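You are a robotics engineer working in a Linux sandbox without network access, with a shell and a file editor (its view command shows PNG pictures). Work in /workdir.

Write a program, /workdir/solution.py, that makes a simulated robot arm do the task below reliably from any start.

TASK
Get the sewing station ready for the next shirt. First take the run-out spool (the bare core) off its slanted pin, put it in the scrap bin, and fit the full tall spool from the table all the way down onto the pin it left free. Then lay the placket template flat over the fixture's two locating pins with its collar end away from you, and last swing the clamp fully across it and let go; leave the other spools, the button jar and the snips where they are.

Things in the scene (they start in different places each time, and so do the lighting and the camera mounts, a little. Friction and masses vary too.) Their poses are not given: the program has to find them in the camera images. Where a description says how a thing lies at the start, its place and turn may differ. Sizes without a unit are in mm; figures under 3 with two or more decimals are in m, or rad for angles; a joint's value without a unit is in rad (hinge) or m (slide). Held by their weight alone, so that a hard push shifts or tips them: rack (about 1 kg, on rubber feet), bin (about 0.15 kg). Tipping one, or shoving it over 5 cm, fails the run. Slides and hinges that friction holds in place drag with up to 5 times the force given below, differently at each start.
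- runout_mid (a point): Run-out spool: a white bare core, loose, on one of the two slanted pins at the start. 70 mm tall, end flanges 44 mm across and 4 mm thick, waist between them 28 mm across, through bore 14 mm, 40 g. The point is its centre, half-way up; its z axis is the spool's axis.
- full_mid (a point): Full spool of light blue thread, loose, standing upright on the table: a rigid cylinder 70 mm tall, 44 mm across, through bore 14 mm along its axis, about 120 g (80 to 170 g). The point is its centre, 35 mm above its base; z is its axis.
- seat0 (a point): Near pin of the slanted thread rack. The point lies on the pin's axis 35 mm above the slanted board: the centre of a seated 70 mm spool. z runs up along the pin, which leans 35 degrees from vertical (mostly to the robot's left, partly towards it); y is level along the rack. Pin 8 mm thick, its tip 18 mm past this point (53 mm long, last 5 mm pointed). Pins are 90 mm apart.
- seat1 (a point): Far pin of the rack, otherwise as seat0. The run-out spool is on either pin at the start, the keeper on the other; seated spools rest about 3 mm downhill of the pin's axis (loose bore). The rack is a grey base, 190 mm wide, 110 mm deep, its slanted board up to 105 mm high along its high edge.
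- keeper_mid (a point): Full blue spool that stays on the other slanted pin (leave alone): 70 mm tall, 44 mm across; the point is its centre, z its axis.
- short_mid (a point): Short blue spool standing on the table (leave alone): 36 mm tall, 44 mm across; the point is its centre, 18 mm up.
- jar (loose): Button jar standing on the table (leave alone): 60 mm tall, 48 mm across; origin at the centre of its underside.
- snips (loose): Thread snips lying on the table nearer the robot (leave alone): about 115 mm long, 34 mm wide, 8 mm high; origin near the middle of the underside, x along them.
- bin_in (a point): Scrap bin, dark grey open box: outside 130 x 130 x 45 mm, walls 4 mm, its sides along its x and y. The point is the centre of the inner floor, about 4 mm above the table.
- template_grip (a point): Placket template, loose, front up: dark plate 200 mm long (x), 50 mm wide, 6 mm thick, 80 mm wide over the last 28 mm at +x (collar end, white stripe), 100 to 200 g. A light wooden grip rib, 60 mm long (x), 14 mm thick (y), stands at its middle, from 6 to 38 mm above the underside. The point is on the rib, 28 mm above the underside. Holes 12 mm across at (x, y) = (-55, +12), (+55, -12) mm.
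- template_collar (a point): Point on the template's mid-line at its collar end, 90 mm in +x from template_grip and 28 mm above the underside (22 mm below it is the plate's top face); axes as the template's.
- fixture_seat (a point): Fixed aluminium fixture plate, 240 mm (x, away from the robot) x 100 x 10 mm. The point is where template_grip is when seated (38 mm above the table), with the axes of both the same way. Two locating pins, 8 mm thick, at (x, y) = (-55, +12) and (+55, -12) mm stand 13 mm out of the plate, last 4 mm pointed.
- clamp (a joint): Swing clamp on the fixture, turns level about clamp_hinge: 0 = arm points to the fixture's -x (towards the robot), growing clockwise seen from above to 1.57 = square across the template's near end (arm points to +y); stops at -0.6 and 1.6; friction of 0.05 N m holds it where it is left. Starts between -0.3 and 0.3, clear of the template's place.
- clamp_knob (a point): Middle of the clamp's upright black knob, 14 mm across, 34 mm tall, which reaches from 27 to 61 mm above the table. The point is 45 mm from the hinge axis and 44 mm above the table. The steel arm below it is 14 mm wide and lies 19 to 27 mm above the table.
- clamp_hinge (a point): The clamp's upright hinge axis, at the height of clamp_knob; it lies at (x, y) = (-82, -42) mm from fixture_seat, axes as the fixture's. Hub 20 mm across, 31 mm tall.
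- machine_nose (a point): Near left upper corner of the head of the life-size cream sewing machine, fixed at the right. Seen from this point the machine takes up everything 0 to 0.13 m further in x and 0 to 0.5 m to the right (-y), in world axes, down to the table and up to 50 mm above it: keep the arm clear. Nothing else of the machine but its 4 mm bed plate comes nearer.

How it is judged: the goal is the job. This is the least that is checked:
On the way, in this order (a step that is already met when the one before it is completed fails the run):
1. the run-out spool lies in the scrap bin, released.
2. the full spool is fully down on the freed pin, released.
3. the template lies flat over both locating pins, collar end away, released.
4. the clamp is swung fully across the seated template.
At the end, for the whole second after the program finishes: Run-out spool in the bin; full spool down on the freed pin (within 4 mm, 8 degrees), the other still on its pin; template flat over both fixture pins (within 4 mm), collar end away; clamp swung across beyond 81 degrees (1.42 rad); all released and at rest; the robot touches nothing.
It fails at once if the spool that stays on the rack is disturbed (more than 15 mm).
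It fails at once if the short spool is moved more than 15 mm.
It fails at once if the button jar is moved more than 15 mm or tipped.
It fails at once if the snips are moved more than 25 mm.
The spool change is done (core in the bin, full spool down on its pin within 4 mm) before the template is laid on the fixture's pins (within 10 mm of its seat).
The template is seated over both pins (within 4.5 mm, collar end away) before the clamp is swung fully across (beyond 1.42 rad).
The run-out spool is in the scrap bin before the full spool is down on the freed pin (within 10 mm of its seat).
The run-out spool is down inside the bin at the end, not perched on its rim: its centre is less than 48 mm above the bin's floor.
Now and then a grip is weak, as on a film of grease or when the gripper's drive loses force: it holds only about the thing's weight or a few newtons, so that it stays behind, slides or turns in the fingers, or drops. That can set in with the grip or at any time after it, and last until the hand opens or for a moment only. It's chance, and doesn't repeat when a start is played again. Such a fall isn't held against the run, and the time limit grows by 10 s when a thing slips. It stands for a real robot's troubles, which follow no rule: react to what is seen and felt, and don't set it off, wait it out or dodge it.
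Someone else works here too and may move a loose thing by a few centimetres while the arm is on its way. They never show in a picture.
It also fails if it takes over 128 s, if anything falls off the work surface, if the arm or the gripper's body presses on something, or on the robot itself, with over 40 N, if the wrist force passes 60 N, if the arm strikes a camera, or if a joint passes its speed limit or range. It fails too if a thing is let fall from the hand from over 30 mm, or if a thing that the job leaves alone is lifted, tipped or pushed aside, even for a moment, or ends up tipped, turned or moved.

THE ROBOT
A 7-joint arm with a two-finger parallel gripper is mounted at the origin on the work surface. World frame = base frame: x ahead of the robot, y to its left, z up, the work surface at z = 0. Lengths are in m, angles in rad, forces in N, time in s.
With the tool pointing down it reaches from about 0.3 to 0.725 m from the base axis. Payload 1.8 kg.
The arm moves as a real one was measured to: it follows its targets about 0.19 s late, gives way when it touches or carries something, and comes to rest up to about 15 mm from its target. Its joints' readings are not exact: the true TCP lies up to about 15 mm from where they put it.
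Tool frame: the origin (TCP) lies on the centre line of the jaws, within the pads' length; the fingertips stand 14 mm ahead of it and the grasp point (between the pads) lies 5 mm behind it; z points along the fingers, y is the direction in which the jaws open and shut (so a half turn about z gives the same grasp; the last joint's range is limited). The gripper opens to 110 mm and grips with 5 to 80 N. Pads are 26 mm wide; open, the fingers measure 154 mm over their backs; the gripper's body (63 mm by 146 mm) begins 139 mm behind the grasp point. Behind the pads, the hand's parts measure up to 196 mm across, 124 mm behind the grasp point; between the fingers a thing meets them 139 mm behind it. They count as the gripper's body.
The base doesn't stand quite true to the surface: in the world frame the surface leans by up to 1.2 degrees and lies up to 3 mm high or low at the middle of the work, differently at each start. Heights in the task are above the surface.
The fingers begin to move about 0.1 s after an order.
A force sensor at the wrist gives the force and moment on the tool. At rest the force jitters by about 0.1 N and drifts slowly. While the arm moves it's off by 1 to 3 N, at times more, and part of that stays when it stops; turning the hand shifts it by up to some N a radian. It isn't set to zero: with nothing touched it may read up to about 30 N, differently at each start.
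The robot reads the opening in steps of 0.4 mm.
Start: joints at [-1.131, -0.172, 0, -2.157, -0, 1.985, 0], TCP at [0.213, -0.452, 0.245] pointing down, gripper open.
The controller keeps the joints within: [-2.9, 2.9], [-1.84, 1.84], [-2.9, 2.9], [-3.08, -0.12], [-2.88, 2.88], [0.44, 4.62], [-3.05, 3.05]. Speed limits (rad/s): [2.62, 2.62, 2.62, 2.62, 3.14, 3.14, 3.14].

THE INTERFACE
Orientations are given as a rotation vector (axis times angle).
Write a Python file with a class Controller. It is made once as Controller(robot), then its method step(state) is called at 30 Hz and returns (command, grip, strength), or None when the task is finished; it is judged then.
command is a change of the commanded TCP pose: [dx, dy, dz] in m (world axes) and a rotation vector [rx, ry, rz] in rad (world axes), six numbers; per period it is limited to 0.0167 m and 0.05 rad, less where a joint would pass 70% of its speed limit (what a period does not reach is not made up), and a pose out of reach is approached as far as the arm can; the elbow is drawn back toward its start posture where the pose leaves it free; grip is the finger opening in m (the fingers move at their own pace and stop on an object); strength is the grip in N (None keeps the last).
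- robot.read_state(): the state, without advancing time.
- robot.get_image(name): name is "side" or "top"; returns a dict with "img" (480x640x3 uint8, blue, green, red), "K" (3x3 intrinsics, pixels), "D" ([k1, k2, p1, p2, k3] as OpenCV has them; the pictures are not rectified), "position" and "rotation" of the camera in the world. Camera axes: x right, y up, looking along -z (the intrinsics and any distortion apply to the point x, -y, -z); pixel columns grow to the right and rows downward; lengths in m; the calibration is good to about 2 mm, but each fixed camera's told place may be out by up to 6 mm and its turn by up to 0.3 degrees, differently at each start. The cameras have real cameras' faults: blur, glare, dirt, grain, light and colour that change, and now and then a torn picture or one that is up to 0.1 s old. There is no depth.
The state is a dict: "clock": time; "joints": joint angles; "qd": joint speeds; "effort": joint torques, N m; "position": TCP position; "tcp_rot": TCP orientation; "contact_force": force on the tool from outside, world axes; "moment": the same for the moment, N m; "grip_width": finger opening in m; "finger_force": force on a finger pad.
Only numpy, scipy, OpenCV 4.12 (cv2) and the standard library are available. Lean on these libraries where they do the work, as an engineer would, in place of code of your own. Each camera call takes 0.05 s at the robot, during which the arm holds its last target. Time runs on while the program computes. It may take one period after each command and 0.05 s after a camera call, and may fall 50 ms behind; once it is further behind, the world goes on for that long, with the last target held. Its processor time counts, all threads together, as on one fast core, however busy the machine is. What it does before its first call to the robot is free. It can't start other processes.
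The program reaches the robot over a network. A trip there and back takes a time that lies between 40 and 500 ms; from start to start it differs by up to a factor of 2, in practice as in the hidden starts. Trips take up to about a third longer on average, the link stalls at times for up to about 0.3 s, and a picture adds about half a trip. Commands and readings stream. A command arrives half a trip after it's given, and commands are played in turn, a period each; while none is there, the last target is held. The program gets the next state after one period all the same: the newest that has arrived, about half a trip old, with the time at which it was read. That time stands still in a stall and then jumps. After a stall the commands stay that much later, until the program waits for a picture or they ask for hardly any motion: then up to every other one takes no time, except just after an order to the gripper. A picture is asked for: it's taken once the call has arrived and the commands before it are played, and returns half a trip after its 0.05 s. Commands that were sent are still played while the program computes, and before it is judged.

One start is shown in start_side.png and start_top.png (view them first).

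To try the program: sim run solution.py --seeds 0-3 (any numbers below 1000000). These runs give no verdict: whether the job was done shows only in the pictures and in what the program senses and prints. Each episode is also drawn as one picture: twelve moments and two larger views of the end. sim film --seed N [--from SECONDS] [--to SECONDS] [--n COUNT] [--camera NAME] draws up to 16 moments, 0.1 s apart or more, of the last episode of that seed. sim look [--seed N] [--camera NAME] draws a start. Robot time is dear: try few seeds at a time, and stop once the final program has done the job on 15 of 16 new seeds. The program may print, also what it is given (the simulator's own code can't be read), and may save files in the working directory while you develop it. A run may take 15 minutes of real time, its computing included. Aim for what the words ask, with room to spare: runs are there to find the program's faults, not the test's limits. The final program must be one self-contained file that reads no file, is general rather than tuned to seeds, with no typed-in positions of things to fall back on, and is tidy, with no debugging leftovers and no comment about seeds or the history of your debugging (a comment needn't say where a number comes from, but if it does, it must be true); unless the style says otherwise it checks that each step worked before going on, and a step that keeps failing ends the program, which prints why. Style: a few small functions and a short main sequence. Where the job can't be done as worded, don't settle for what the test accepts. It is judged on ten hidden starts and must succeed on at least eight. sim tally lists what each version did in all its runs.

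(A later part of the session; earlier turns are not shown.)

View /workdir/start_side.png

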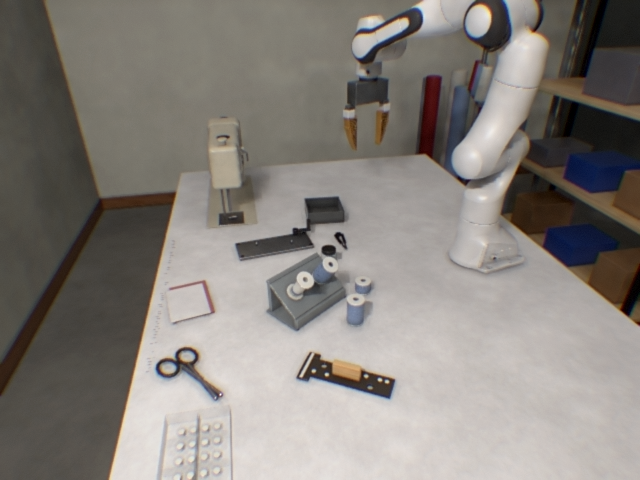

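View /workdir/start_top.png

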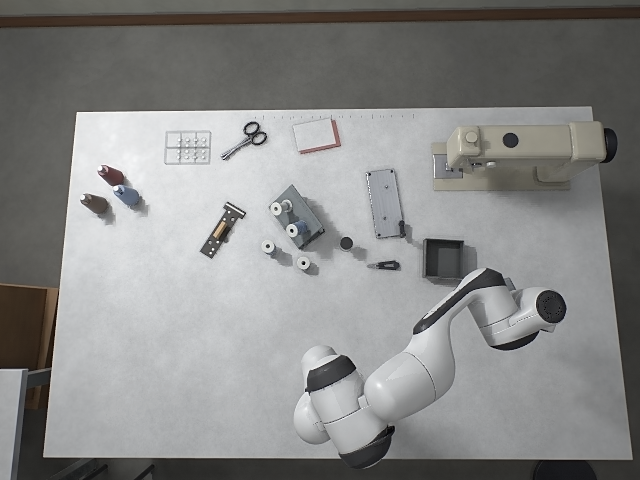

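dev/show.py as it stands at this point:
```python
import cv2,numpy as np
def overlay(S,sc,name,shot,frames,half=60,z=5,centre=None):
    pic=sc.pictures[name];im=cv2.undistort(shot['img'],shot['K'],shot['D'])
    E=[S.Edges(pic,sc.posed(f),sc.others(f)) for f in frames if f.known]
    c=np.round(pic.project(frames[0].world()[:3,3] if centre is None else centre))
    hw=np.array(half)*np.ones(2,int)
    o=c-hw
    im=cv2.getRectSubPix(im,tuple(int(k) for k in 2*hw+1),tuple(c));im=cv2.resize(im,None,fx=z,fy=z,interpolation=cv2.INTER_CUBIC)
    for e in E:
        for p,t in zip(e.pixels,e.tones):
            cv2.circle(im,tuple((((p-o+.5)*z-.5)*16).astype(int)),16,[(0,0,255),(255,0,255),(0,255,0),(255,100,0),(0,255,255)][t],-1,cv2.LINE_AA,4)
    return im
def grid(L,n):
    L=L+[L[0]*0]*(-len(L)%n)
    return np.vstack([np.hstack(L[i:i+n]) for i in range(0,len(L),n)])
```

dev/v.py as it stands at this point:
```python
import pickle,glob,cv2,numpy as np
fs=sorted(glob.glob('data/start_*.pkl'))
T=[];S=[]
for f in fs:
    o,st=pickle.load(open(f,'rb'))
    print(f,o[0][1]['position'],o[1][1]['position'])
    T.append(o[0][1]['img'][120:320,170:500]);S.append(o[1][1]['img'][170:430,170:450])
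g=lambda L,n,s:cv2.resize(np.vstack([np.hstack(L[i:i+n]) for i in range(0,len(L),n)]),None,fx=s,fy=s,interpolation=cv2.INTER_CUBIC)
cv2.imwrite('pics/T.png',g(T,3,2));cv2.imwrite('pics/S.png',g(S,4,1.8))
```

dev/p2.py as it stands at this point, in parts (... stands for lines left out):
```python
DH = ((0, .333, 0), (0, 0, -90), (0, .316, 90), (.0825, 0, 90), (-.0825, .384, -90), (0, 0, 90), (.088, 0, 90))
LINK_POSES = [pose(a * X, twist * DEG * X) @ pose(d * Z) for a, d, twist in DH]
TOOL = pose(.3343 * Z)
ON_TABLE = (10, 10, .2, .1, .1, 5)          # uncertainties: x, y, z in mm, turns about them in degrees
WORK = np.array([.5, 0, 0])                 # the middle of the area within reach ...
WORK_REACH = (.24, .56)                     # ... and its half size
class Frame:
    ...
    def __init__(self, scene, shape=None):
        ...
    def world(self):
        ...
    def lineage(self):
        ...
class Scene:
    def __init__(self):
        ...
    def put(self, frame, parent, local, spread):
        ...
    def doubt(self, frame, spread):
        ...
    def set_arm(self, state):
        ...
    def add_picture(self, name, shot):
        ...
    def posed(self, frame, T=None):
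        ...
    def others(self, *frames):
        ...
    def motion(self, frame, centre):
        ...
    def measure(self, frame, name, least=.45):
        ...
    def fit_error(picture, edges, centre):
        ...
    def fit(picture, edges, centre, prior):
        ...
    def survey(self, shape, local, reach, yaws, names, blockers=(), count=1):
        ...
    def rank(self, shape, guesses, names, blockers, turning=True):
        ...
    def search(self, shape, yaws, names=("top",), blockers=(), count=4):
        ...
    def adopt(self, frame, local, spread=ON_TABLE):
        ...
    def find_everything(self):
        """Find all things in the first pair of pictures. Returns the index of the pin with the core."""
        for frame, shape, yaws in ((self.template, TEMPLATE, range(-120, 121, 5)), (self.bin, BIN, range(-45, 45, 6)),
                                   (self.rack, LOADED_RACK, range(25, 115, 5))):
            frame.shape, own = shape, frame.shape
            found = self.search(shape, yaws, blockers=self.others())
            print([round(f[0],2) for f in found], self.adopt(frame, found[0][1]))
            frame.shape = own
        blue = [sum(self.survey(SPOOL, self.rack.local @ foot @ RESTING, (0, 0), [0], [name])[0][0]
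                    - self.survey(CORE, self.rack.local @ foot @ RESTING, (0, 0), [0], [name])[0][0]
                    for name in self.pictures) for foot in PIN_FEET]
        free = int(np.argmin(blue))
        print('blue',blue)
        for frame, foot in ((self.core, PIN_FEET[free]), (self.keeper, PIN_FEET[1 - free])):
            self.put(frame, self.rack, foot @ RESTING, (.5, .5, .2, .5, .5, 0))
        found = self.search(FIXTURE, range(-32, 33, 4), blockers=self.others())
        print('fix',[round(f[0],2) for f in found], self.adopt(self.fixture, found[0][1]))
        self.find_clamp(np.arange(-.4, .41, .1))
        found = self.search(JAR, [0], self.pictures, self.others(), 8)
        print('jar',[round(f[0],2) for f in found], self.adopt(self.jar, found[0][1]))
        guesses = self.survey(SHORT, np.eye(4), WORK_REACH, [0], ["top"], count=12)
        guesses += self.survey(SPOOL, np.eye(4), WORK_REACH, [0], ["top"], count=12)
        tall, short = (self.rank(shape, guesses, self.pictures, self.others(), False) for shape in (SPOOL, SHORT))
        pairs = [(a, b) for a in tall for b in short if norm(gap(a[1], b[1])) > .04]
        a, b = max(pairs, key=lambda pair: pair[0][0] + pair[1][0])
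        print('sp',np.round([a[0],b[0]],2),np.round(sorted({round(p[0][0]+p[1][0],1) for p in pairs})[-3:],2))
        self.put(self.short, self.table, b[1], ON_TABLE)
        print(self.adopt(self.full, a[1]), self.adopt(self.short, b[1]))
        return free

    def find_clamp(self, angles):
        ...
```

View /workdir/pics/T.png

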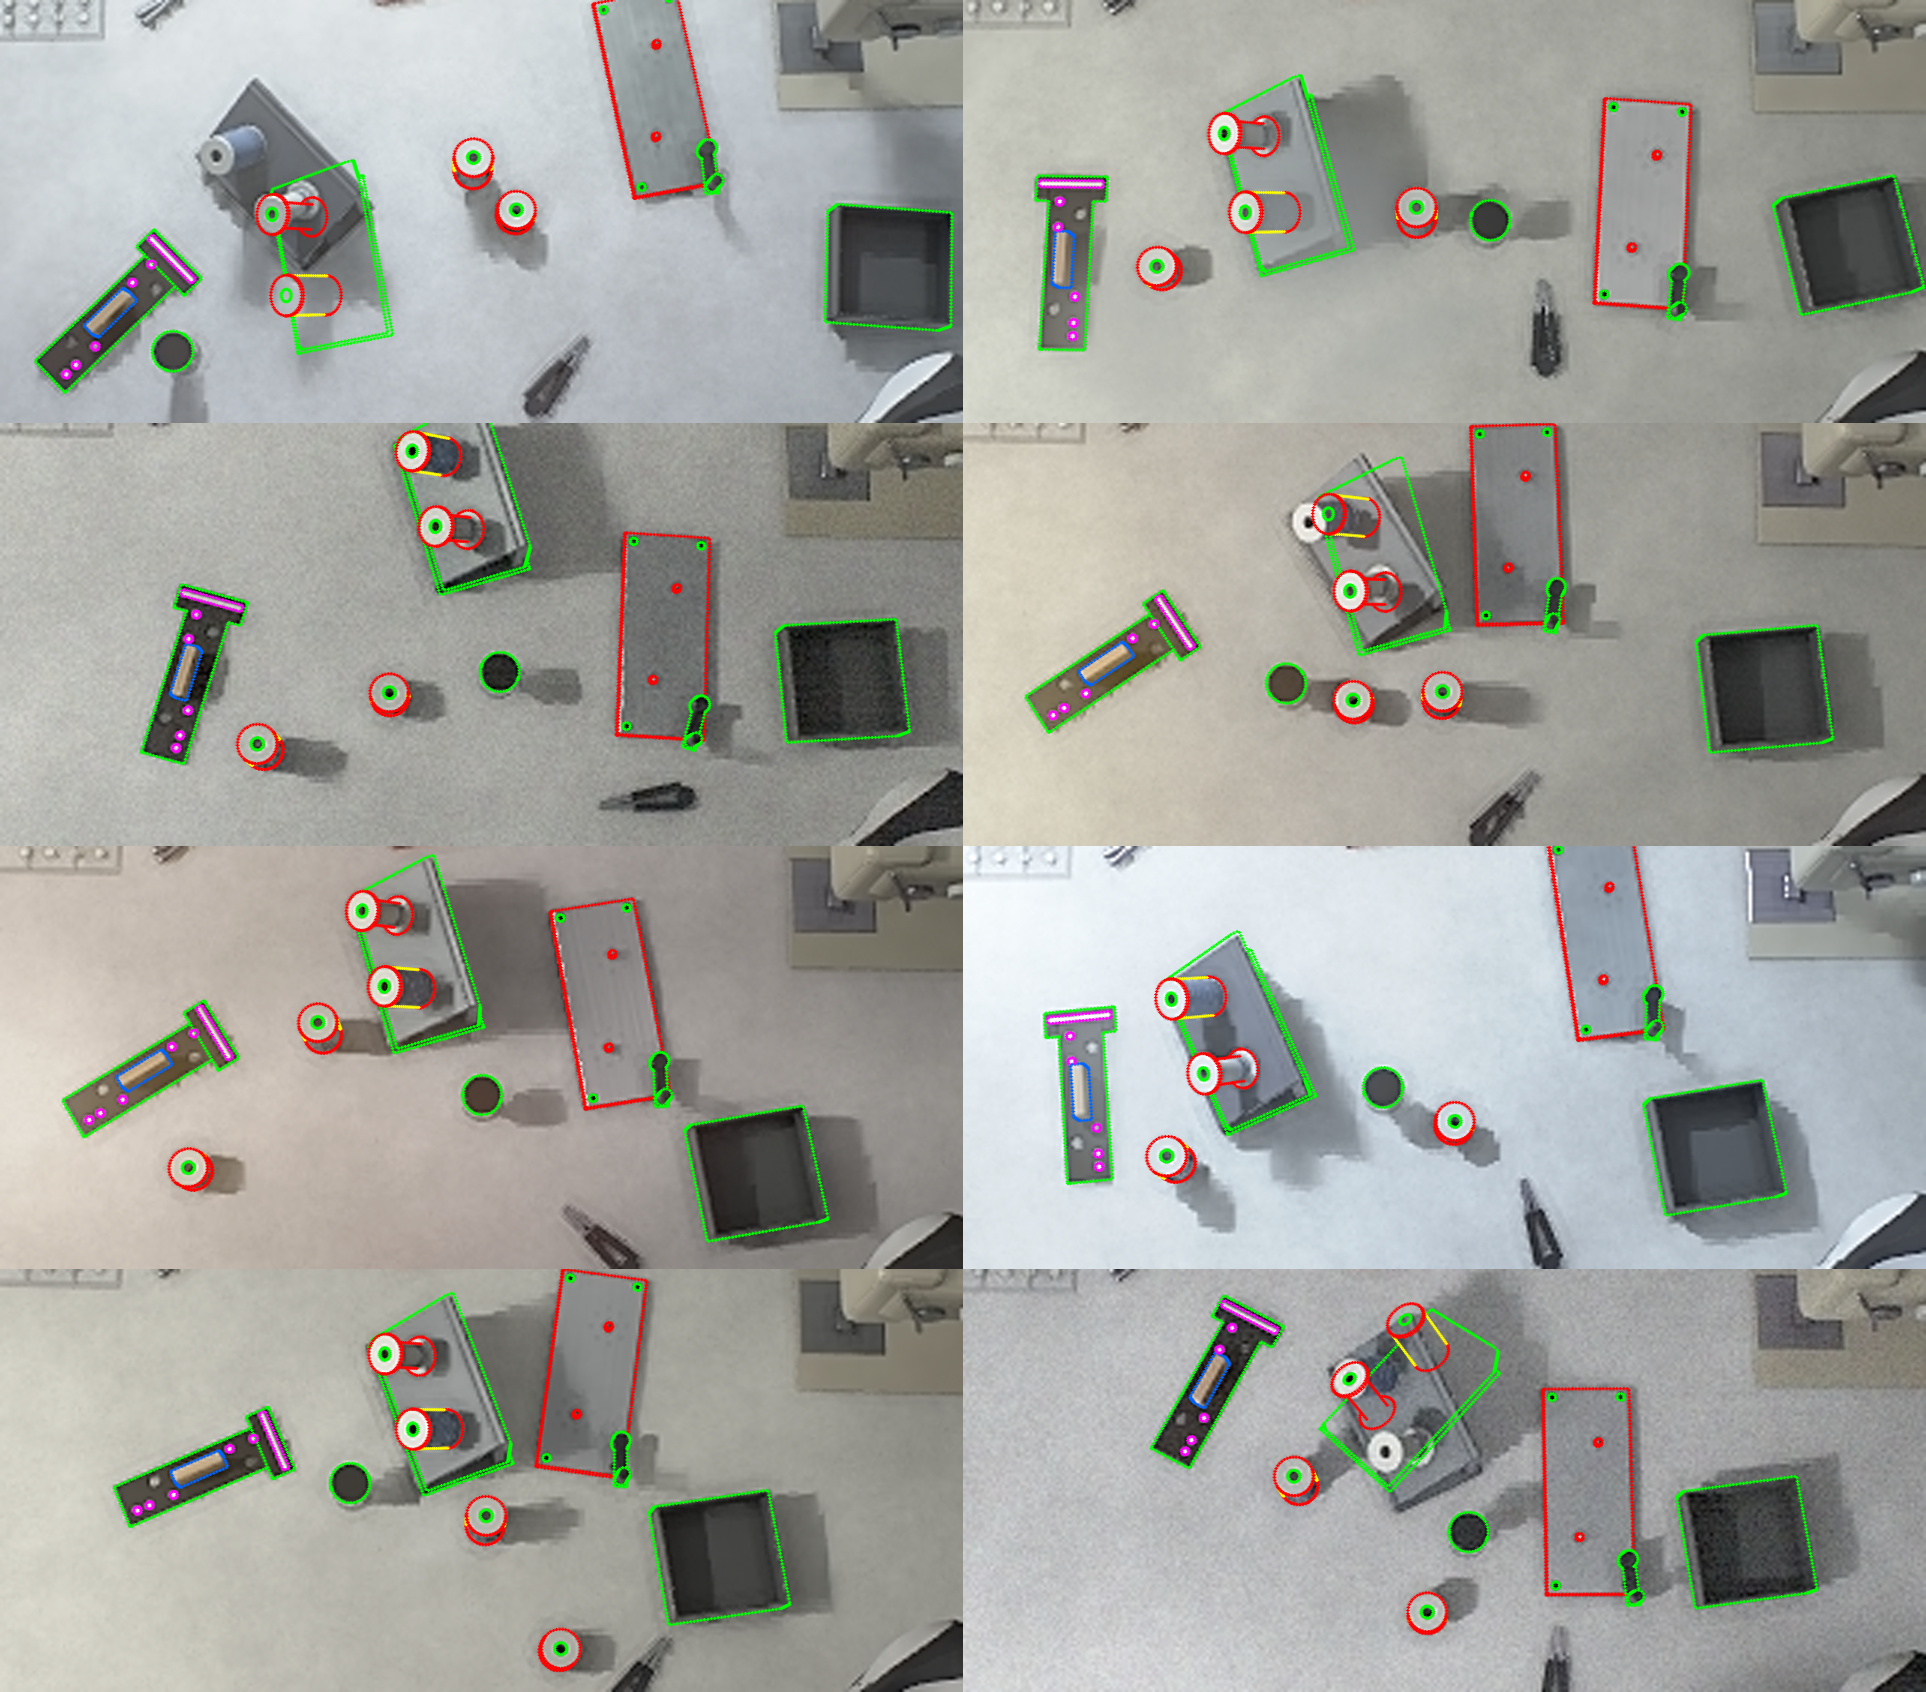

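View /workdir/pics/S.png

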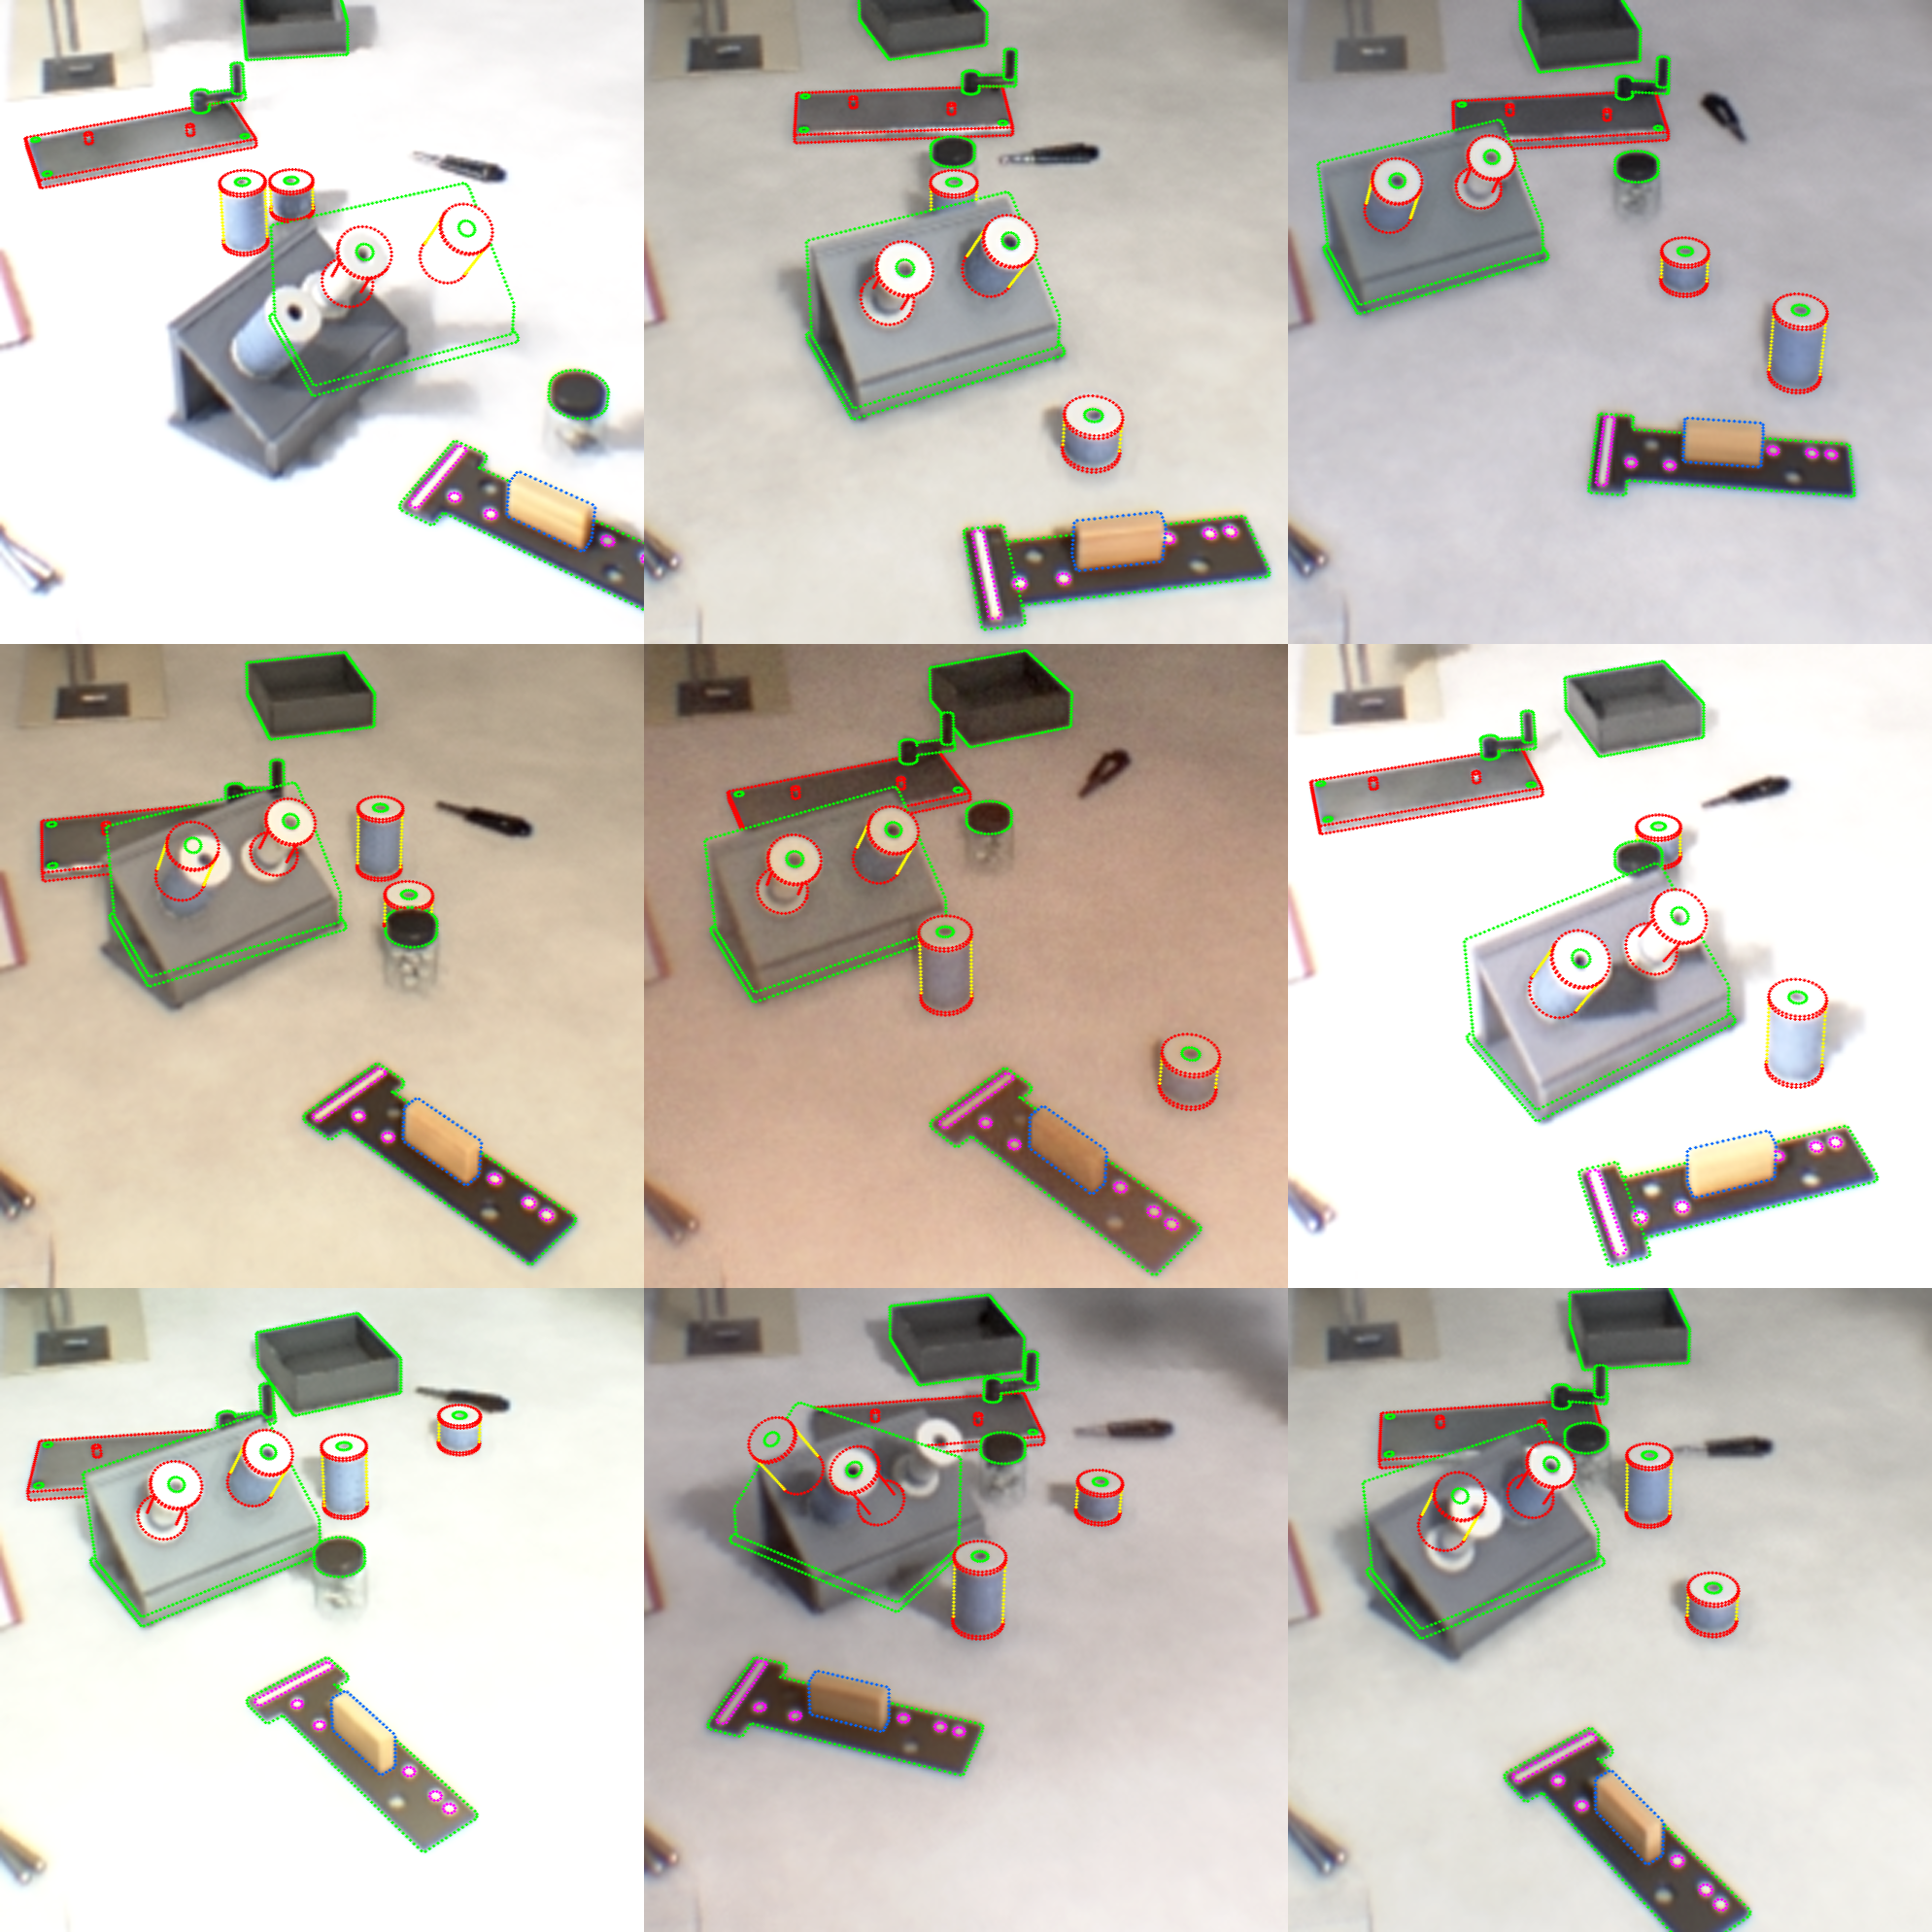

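```bash
cd /workdir; sed -i 's/range(25, 115, 5)/range(70, 171, 5)/' dev/p2.py; cat > dev/cal.py <<'E'
import pickle,glob,time,sys,types,io,contextlib
import numpy as np,cv2
from show import *
from scipy.ndimage import map_coordinates
S=types.ModuleType('S');exec(open('dev/p1.py').read()+open('dev/p2.py').read(),S.__dict__)
np.set_printoptions(precision=2,suppress=True,linewidth=200,legacy='1.25')
def start(o,st):
    sc=S.Scene();sc.set_arm(st)
    for n,d in o[:2]: sc.add_picture(n,d)
    with contextlib.redirect_stdout(io.StringIO()): sc.free=sc.find_everything()
    sc.shots=dict(o[:2]);return sc
def score(pic,e):
    r=np.zeros(len(e.points))
    for t in np.unique(e.tones):
        m=e.tones==t
        s=sum(map_coordinates(g,e.pixels[m].T[::-1],order=1)*n for g,n in zip(pic.slopes[t],e.normals[m].T))
        r[m]=abs(s) if t==0 else s
    return (e.weights*r/(abs(r)+25)).sum(),e.weights.sum()
def tune(f,x,steps=(2,1,.5)):
    x=np.array(x,float);b=f(x)
    for st in steps:
        for rep in range(3):
            ch=0
            for i in range(len(x)):
                for sg in (1,-1):
                    y=x.copy();y[i]+=sg*st;v=f(y)
                    if v>b: x,b,ch=y,v,1;break
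            if not ch:break
    return x,b
E
cat > dev/c1.py <<'E'
from cal import *
from scipy.spatial.transform import Rotation as R
SC=[start(*pickle.load(open(f,'rb'))) for f in sorted(glob.glob('data/start_*.pkl'))]
# spool tops only, free height
tops=S.Shape(*[(S.carry(foot@S.RESTING,c*1e-3)/1e-3,t,w) for foot in S.PIN_FEET for c,t,w in ((S.drum(22,(67,70)),S.LIGHT,1),(S.dot(7,70),S.DARK,3))])
for sc in SC:
    sc.core.known=sc.keeper.known=False;sc.rack.shape=tops
    sc.put(sc.rack,sc.table,sc.rack.local,(5,5,5,.1,.1,3))
    q=[sc.measure(sc.rack,n) for n in sc.pictures]
    print(q,sc.rack.local[:3,3]*1e3,np.degrees(S.heading(sc.rack.local[:3,0])),sc.free,np.degrees(R.from_matrix(sc.table.local[:3,:3]).as_rotvec()),sc.table.local[2,3]*1e3, [ (f.local[:2,3]*1e3).round() for f in (sc.fixture,sc.bin,sc.template,sc.full)])
def ev(shape,fr,others=lambda sc:[]):
    a=np.sum([score(p,S.Edges(p,[(shape,getattr(sc,fr).world())],others(sc))) for sc in SC for p in sc.pictures.values()],0);return a[0]/a[1]
sp=lambda sc:[(S.SPOOL,sc.rack.world()@f@S.RESTING) for f in S.PIN_FEET]
rack=lambda p:S.Shape((S.box((p[0],p[1]),(-p[2],p[2]),(p[3],p[4])),S.DARK,1),(S.slab(((p[5],p[4]),(p[5],p[6]),(p[7],p[6]),(p[8],p[9]),(p[8],p[4])),(-p[10],p[10])),S.DARK,1))
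x,b=tune(lambda p:ev(rack(p),'rack',sp),[-55,55,95,1,7,-50,102,-42,52,38,92]);print(x,b)
for x0,y0 in ((70,12),(40,12),(-40,-12),(-70,-12),(-85,-12)):
    print(tune(lambda p:ev(S.Shape((S.dot(p[2],6,p[0],p[1]),S.LIGHT,1)),'template'),[x0,y0,4.5],(1,.5,.25)))
print(tune(lambda p:ev(S.Shape((S.box(p[:2],p[2:],(5.8,6.1)),S.LIGHT,1)),'template'),[87,95,-37,37],(1,.5,.25)))
print(tune(lambda p:ev(S.Shape((S.box(p[:2],p[2:4],p[4:]),S.ORANGE,1)),'template'),[-30,30,-7,7,6,38],(1,.5,.25)))
for x0,y0 in ((110,40),(110,-40),(-110,40)):
    print(tune(lambda p:ev(S.Shape((S.dot(p[2],p[3],p[0],p[1]),S.DARK,1)),'fixture'),[x0,y0,4.5,10.5],(1,.5,.25)))
print(tune(lambda p:ev(S.Shape((S.box(p[:2],p[2:4],p[4:]),S.ANY,1)),'fixture'),[-120,120,-50,50,0,10],(1,.5,.25)))
print(tune(lambda p:ev(S.Shape((S.drum(p[0],p[1:]),S.DARK,1)),'jar'),[22,50,60],(1,.5,.25)))
E
OMP_NUM_THREADS=1 python3 dev/c1.py
cat > dev/c2.py <<'E'
from cal import *
log,pics=pickle.load(open(sorted(glob.glob('data/ex_*'))[0],'rb'))
sc=start([('top',pics[0][0]),('side',pics[0][1])],pics[0][2])
T=[];V=[]
for a,b,st in pics:
    sc.set_arm(st);sc.add_picture('top',a);sc.add_picture('side',b);p0=sc.hand.world()
    q=[sc.measure(sc.hand,n) for n in ('side','top')]
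    print(q,S.gap(sc.hand.world(),p0)[:3]*1e3,(sc.hand.world()[:3,3]-st['position'])*1e3)
    c=S.carry(sc.hand.world(),np.array([0,0,-.08]))
    T.append(overlay(S,sc,'top',a,[sc.hand],48,4,c));V.append(overlay(S,sc,'side',b,[sc.hand],48,4,c))
cv2.imwrite('pics/T.png',grid(T,5));cv2.imwrite('pics/S.png',grid(V,5))
E
OMP_NUM_THREADS=1 python3 dev/c2.py
```

View /workdir/pics/T.png

View /workdir/pics/S.png

```text
[0.8866958928939246, 0.6147923804961917] [ 64.25 225.44  -3.82] 132.72286980789488 0 [0.01 0.82 0.  ] -0.8302758813031534 [array([ 158., -210.]), array([ -60., -465.]), array([-93., 425.]), array([69.,  8.])]
[0.9796495667374931, 0.9541399227060765] [ 52.14 181.42  -1.45] 105.90988119677813 1 [ 0.65  0.33 -0.  ] -0.9682394169266579 [array([  28., -229.]), array([ -26., -457.]), array([-38., 432.]), array([11., 32.])]
[0.9873497471892206, 0.9753930314355511] [172.09  24.    -0.43] 108.0029220685461 0 [0.78 0.01 0.  ] -1.4351672466162375 [array([  21., -215.]), array([ -32., -417.]), array([-37., 337.]), array([-123.,  246.])]
[0.9892854163468844, 0.9793483509816413] [104.02  89.84  -0.92] 122.0146660915857 0 [-0.23 -0.8   0.  ] -1.2732742223940903 [array([152., -83.]), array([ -42., -365.]), array([-29., 390.]), array([-59.,   2.])]
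[0.9845825284165175, 0.9685827130535417] [131.45  78.87  -1.45] 107.420897586548 1 [-0.05  0.9  -0.  ] -1.4322960544418726 [array([  88., -150.]), array([-115., -312.]), array([ -5., 391.]), array([ 45., 188.])]
[0.844984043592658, 0.5841183800603245] [ 42.41 238.57  -2.29] 114.42808168830275 0 [ 1.06 -0.04 -0.01] -0.9715363141036754 [array([ 164., -192.]), array([ -92., -304.]), array([-20., 415.]), array([-100.,  309.])]
[0.9891064651380107, 0.7076582796916521] [108.94  51.92  -0.48] 112.04919345212097 1 [ 0.64 -0.44  0.  ] -0.8544433008604568 [array([ 152., -125.]), array([ -66., -268.]), array([ 20., 326.]), array([-33.,  -4.])]
[0.9898922447706537, 0.985224286065806] [90.35 42.78 -1.18] 116.10207765929316 0 [ 0.02  0.65 -0.  ] -0.9310492386898596 [array([   9., -167.]), array([ -52., -345.]), array([131., 272.]), array([ 11., 167.])]
[0.9856985808144907, 0.9750179920114761] [127.01  86.64  -1.63] 128.12037829361165 1 [-0.19  0.37  0.  ] -0.8795765159355251 [array([  91., -171.]), array([-103., -367.]), array([ 58., 403.]), array([-45.,  10.])]
[0.9512583084965229, 0.9449957493349007] [ 99.38 161.48  -1.92] 127.89045219233469 1 [-0.22  0.99  0.  ] -2.054447001083132 [array([ 159., -113.]), array([  31., -344.]), array([-81., 382.]), array([-20., 217.])]
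[0.9861983194586601, 0.9781117510630153] [108.59 186.55  -1.34] 109.61548321169963 1 [0.43 0.89 0.  ] -1.6567664855331368 [array([ 182., -185.]), array([ -64., -395.]), array([ 30., 324.]), array([-38.,  18.])]
[0.7812929338415613, 0.628198211701805] [ 48.6  232.45  -0.12] 106.86005374502821 1 [-0.44 -0.25  0.  ] -1.2072116528365795 [array([ -33., -257.]), array([ -62., -477.]), array([-43., 439.]), array([  3., -16.])]
[0.7262213460685584, None] [-0.73  3.86 -6.7 ] [-0.73  3.86 -6.7 ]
[0.5916798966666713, None] [-1.05  3.5  -1.26] [-4.13  6.8  -7.35]
[0.5066965769480375, None] [-0.27 -0.14  0.03] [-6.75  5.69 -7.95]
[0.5812553527907944, None] [-0.26  1.8  -0.03] [-8.13  5.08 -7.36]
[0.5746322723942401, None] [ 0.18  1.11 -0.25] [-8.56  5.44 -8.45]
[0.726234877365972, None] [-0.32 -0.58  0.54] [-8.93  4.63 -8.  ]
[0.6856049012168168, 0.5233449571657539] [-0.1   1.62 -1.06] [-8.78  2.57 -8.99]
[0.6483088882254141, 0.4326626452060109] [-0.31  0.96 -0.51] [-8.84  3.43 -9.54]
[0.589983167628743, None] [-0.21  0.74  0.06] [-10.64   2.67  -7.7 ]
[0.6631122739535555, None] [-0.01  0.33  0.01] [-10.34   2.41  -7.53]
[0.5391062997140824, 0.5369677623885631] [0.22 0.58 0.82] [-10.84   2.45  -7.57]
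[0.6205035850561376, 0.7501013461763337] [0.02 0.2  0.12] [-9.07  1.14 -4.7 ]
[0.8190150182247465, 0.8451060402254338] [-0.5   1.58  0.14] [-3.6   7.82 -1.99]
[0.6194003217294293, None] [0.07 0.   0.06] [-5.98  9.29 -3.43]
[0.5088639108764954, None] [-0.03  0.06 -0.02] [-3.95 10.19 -6.18]
Traceback (most recent call last):
  File "/workdir/dev/c1.py", line 15, in <module>
    x,b=tune(lambda p:ev(rack(p),'rack',sp),[-55,55,95,1,7,-50,102,-42,52,38,92]);print(x,b)
        ~~~~^^^^^^^^^^^^^^^^^^^^^^^^^^^^^^^^^^^^^^^^^^^^^^^^^^^^^^^^^^^^^^^^^^^^^
  File "/workdir/dev/cal.py", line 26, in tune
    y=x.copy();y[i]+=sg*st;v=f(y)
                             ~^^^
  File "/workdir/dev/c1.py", line 15, in <lambda>
    x,b=tune(lambda p:ev(rack(p),'rack',sp),[-55,55,95,1,7,-50,102,-42,52,38,92]);print(x,b)
                         ~~~~^^^
  File "/workdir/dev/c1.py", line 14, in <lambda>
    rack=lambda p:S.Shape((S.box((p[0],p[1]),(-p[2],p[2]),(p[3],p[4])),S.DARK,1),(S.slab(((p[5],p[4]),(p[5],p[6]),(p[7],p[6]),(p[8],p[9]),(p[8],p[4])),(-p[10],p[10])),S.DARK,1))
                  ~~~~~~~^^^^^^^^^^^^^^^^^^^^^^^^^^^^^^^^^^^^^^^^^^^^^^^^^^^^^^^^^^^^^^^^^^^^^^^^^^^^^^^^^^^^^^^^^^^^^^^^^^^^^^^^^^^^^^^^^^^^^^^^^^^^^^^^^^^^^^^^^^^^^^^^^^^^^^^^
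  File "<string>", line 82, in __init__
  File "scipy/spatial/_qhull.pyx", line 2492, in scipy.spatial._qhull.ConvexHull.__init__
  File "scipy/spatial/_qhull.pyx", line 356, in scipy.spatial._qhull._Qhull.__init__
scipy.spatial._qhull.QhullError: QH6154 Qhull precision error: Initial simplex is flat (facet 1 is coplanar with the interior point)

While executing:  | qhull i Qt
Options selected for Qhull 2020.2.r 2020/08/31:
  run-id 710700518  incidence  Qtriangulate  _pre-merge  _zero-centrum
  _max-width 0.19  Error-roundoff 1.3e-16  _one-merge 8.9e-16
  _near-inside 4.4e-15  Visible-distance 2.5e-16  U-max-coplanar 2.5e-16
  Width-outside 5.1e-16  _wide-facet 1.5e-15  _maxoutside 1e-15

precision problems (corrected unless 'Q0' or an error)
      2 degenerate hyperplanes recomputed with gaussian elimination
      2 nearly singular or axis-parallel hyperplanes
      2 zero divisors during back substitute
      3 zero divisors during gaussian elimination

The input to qhull appears to be less than 3 dimensional, or a
computation has overflowed.

Qhull could not construct a clearly convex simplex from points:
- p1(v4): -0.053 -0.095 0.003
- p2(v3): -0.053 0.095 0.003
- p4(v2): 0.059 -0.095 0.003
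- p0(v1): -0.053 -0.095 0.003

The center point is coplanar with a facet, or a vertex is coplanar
with a neighboring facet.  The maximum round off error for
computing distances is 1.3e-16.  The center point, facets and distances
to the center point are as follows:

center point   -0.025  -0.0475    0.003

facet p2 p4 p0 distance=    0
facet p1 p4 p0 distance= -0.048
facet p1 p2 p0 distance= -0.028
facet p1 p2 p4 distance=    0

These points either have a maximum or minimum x-coordinate, or
they maximize the determinant for k coordinates.  Trial points
are first selected from points that maximize a coordinate.

The min and max coordinates for each dimension are:
  0:    -0.053     0.059  difference= 0.112
  1:    -0.095     0.095  difference= 0.19
  2:     0.003     0.003  difference=    0

If the input should be full dimensional, you have several options that
may determine an initial simplex:
  - use 'QJ'  to joggle the input and make it full dimensional
  - use 'QbB' to scale the points to the unit cube
  - use 'QR0' to randomly rotate the input for different maximum points
  - use 'Qs'  to search all points for the initial simplex
  - use 'En'  to specify a maximum roundoff error less than 1.3e-16.
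  - trace execution with 'T3' to see the determinant for each point.

If the input is lower dimensional:
  - use 'QJ' to joggle the input and make it full dimensional
  - use 'Qbk:0Bk:0' to delete coordinate k from the input.  You should
    pick the coordinate with the least range.  The hull will have the
    correct topology.
  - determine the flat containing the points, rotate the points
    into a coordinate plane, and delete the other coordinates.
  - add one or more points to make the input full dimensional.
```

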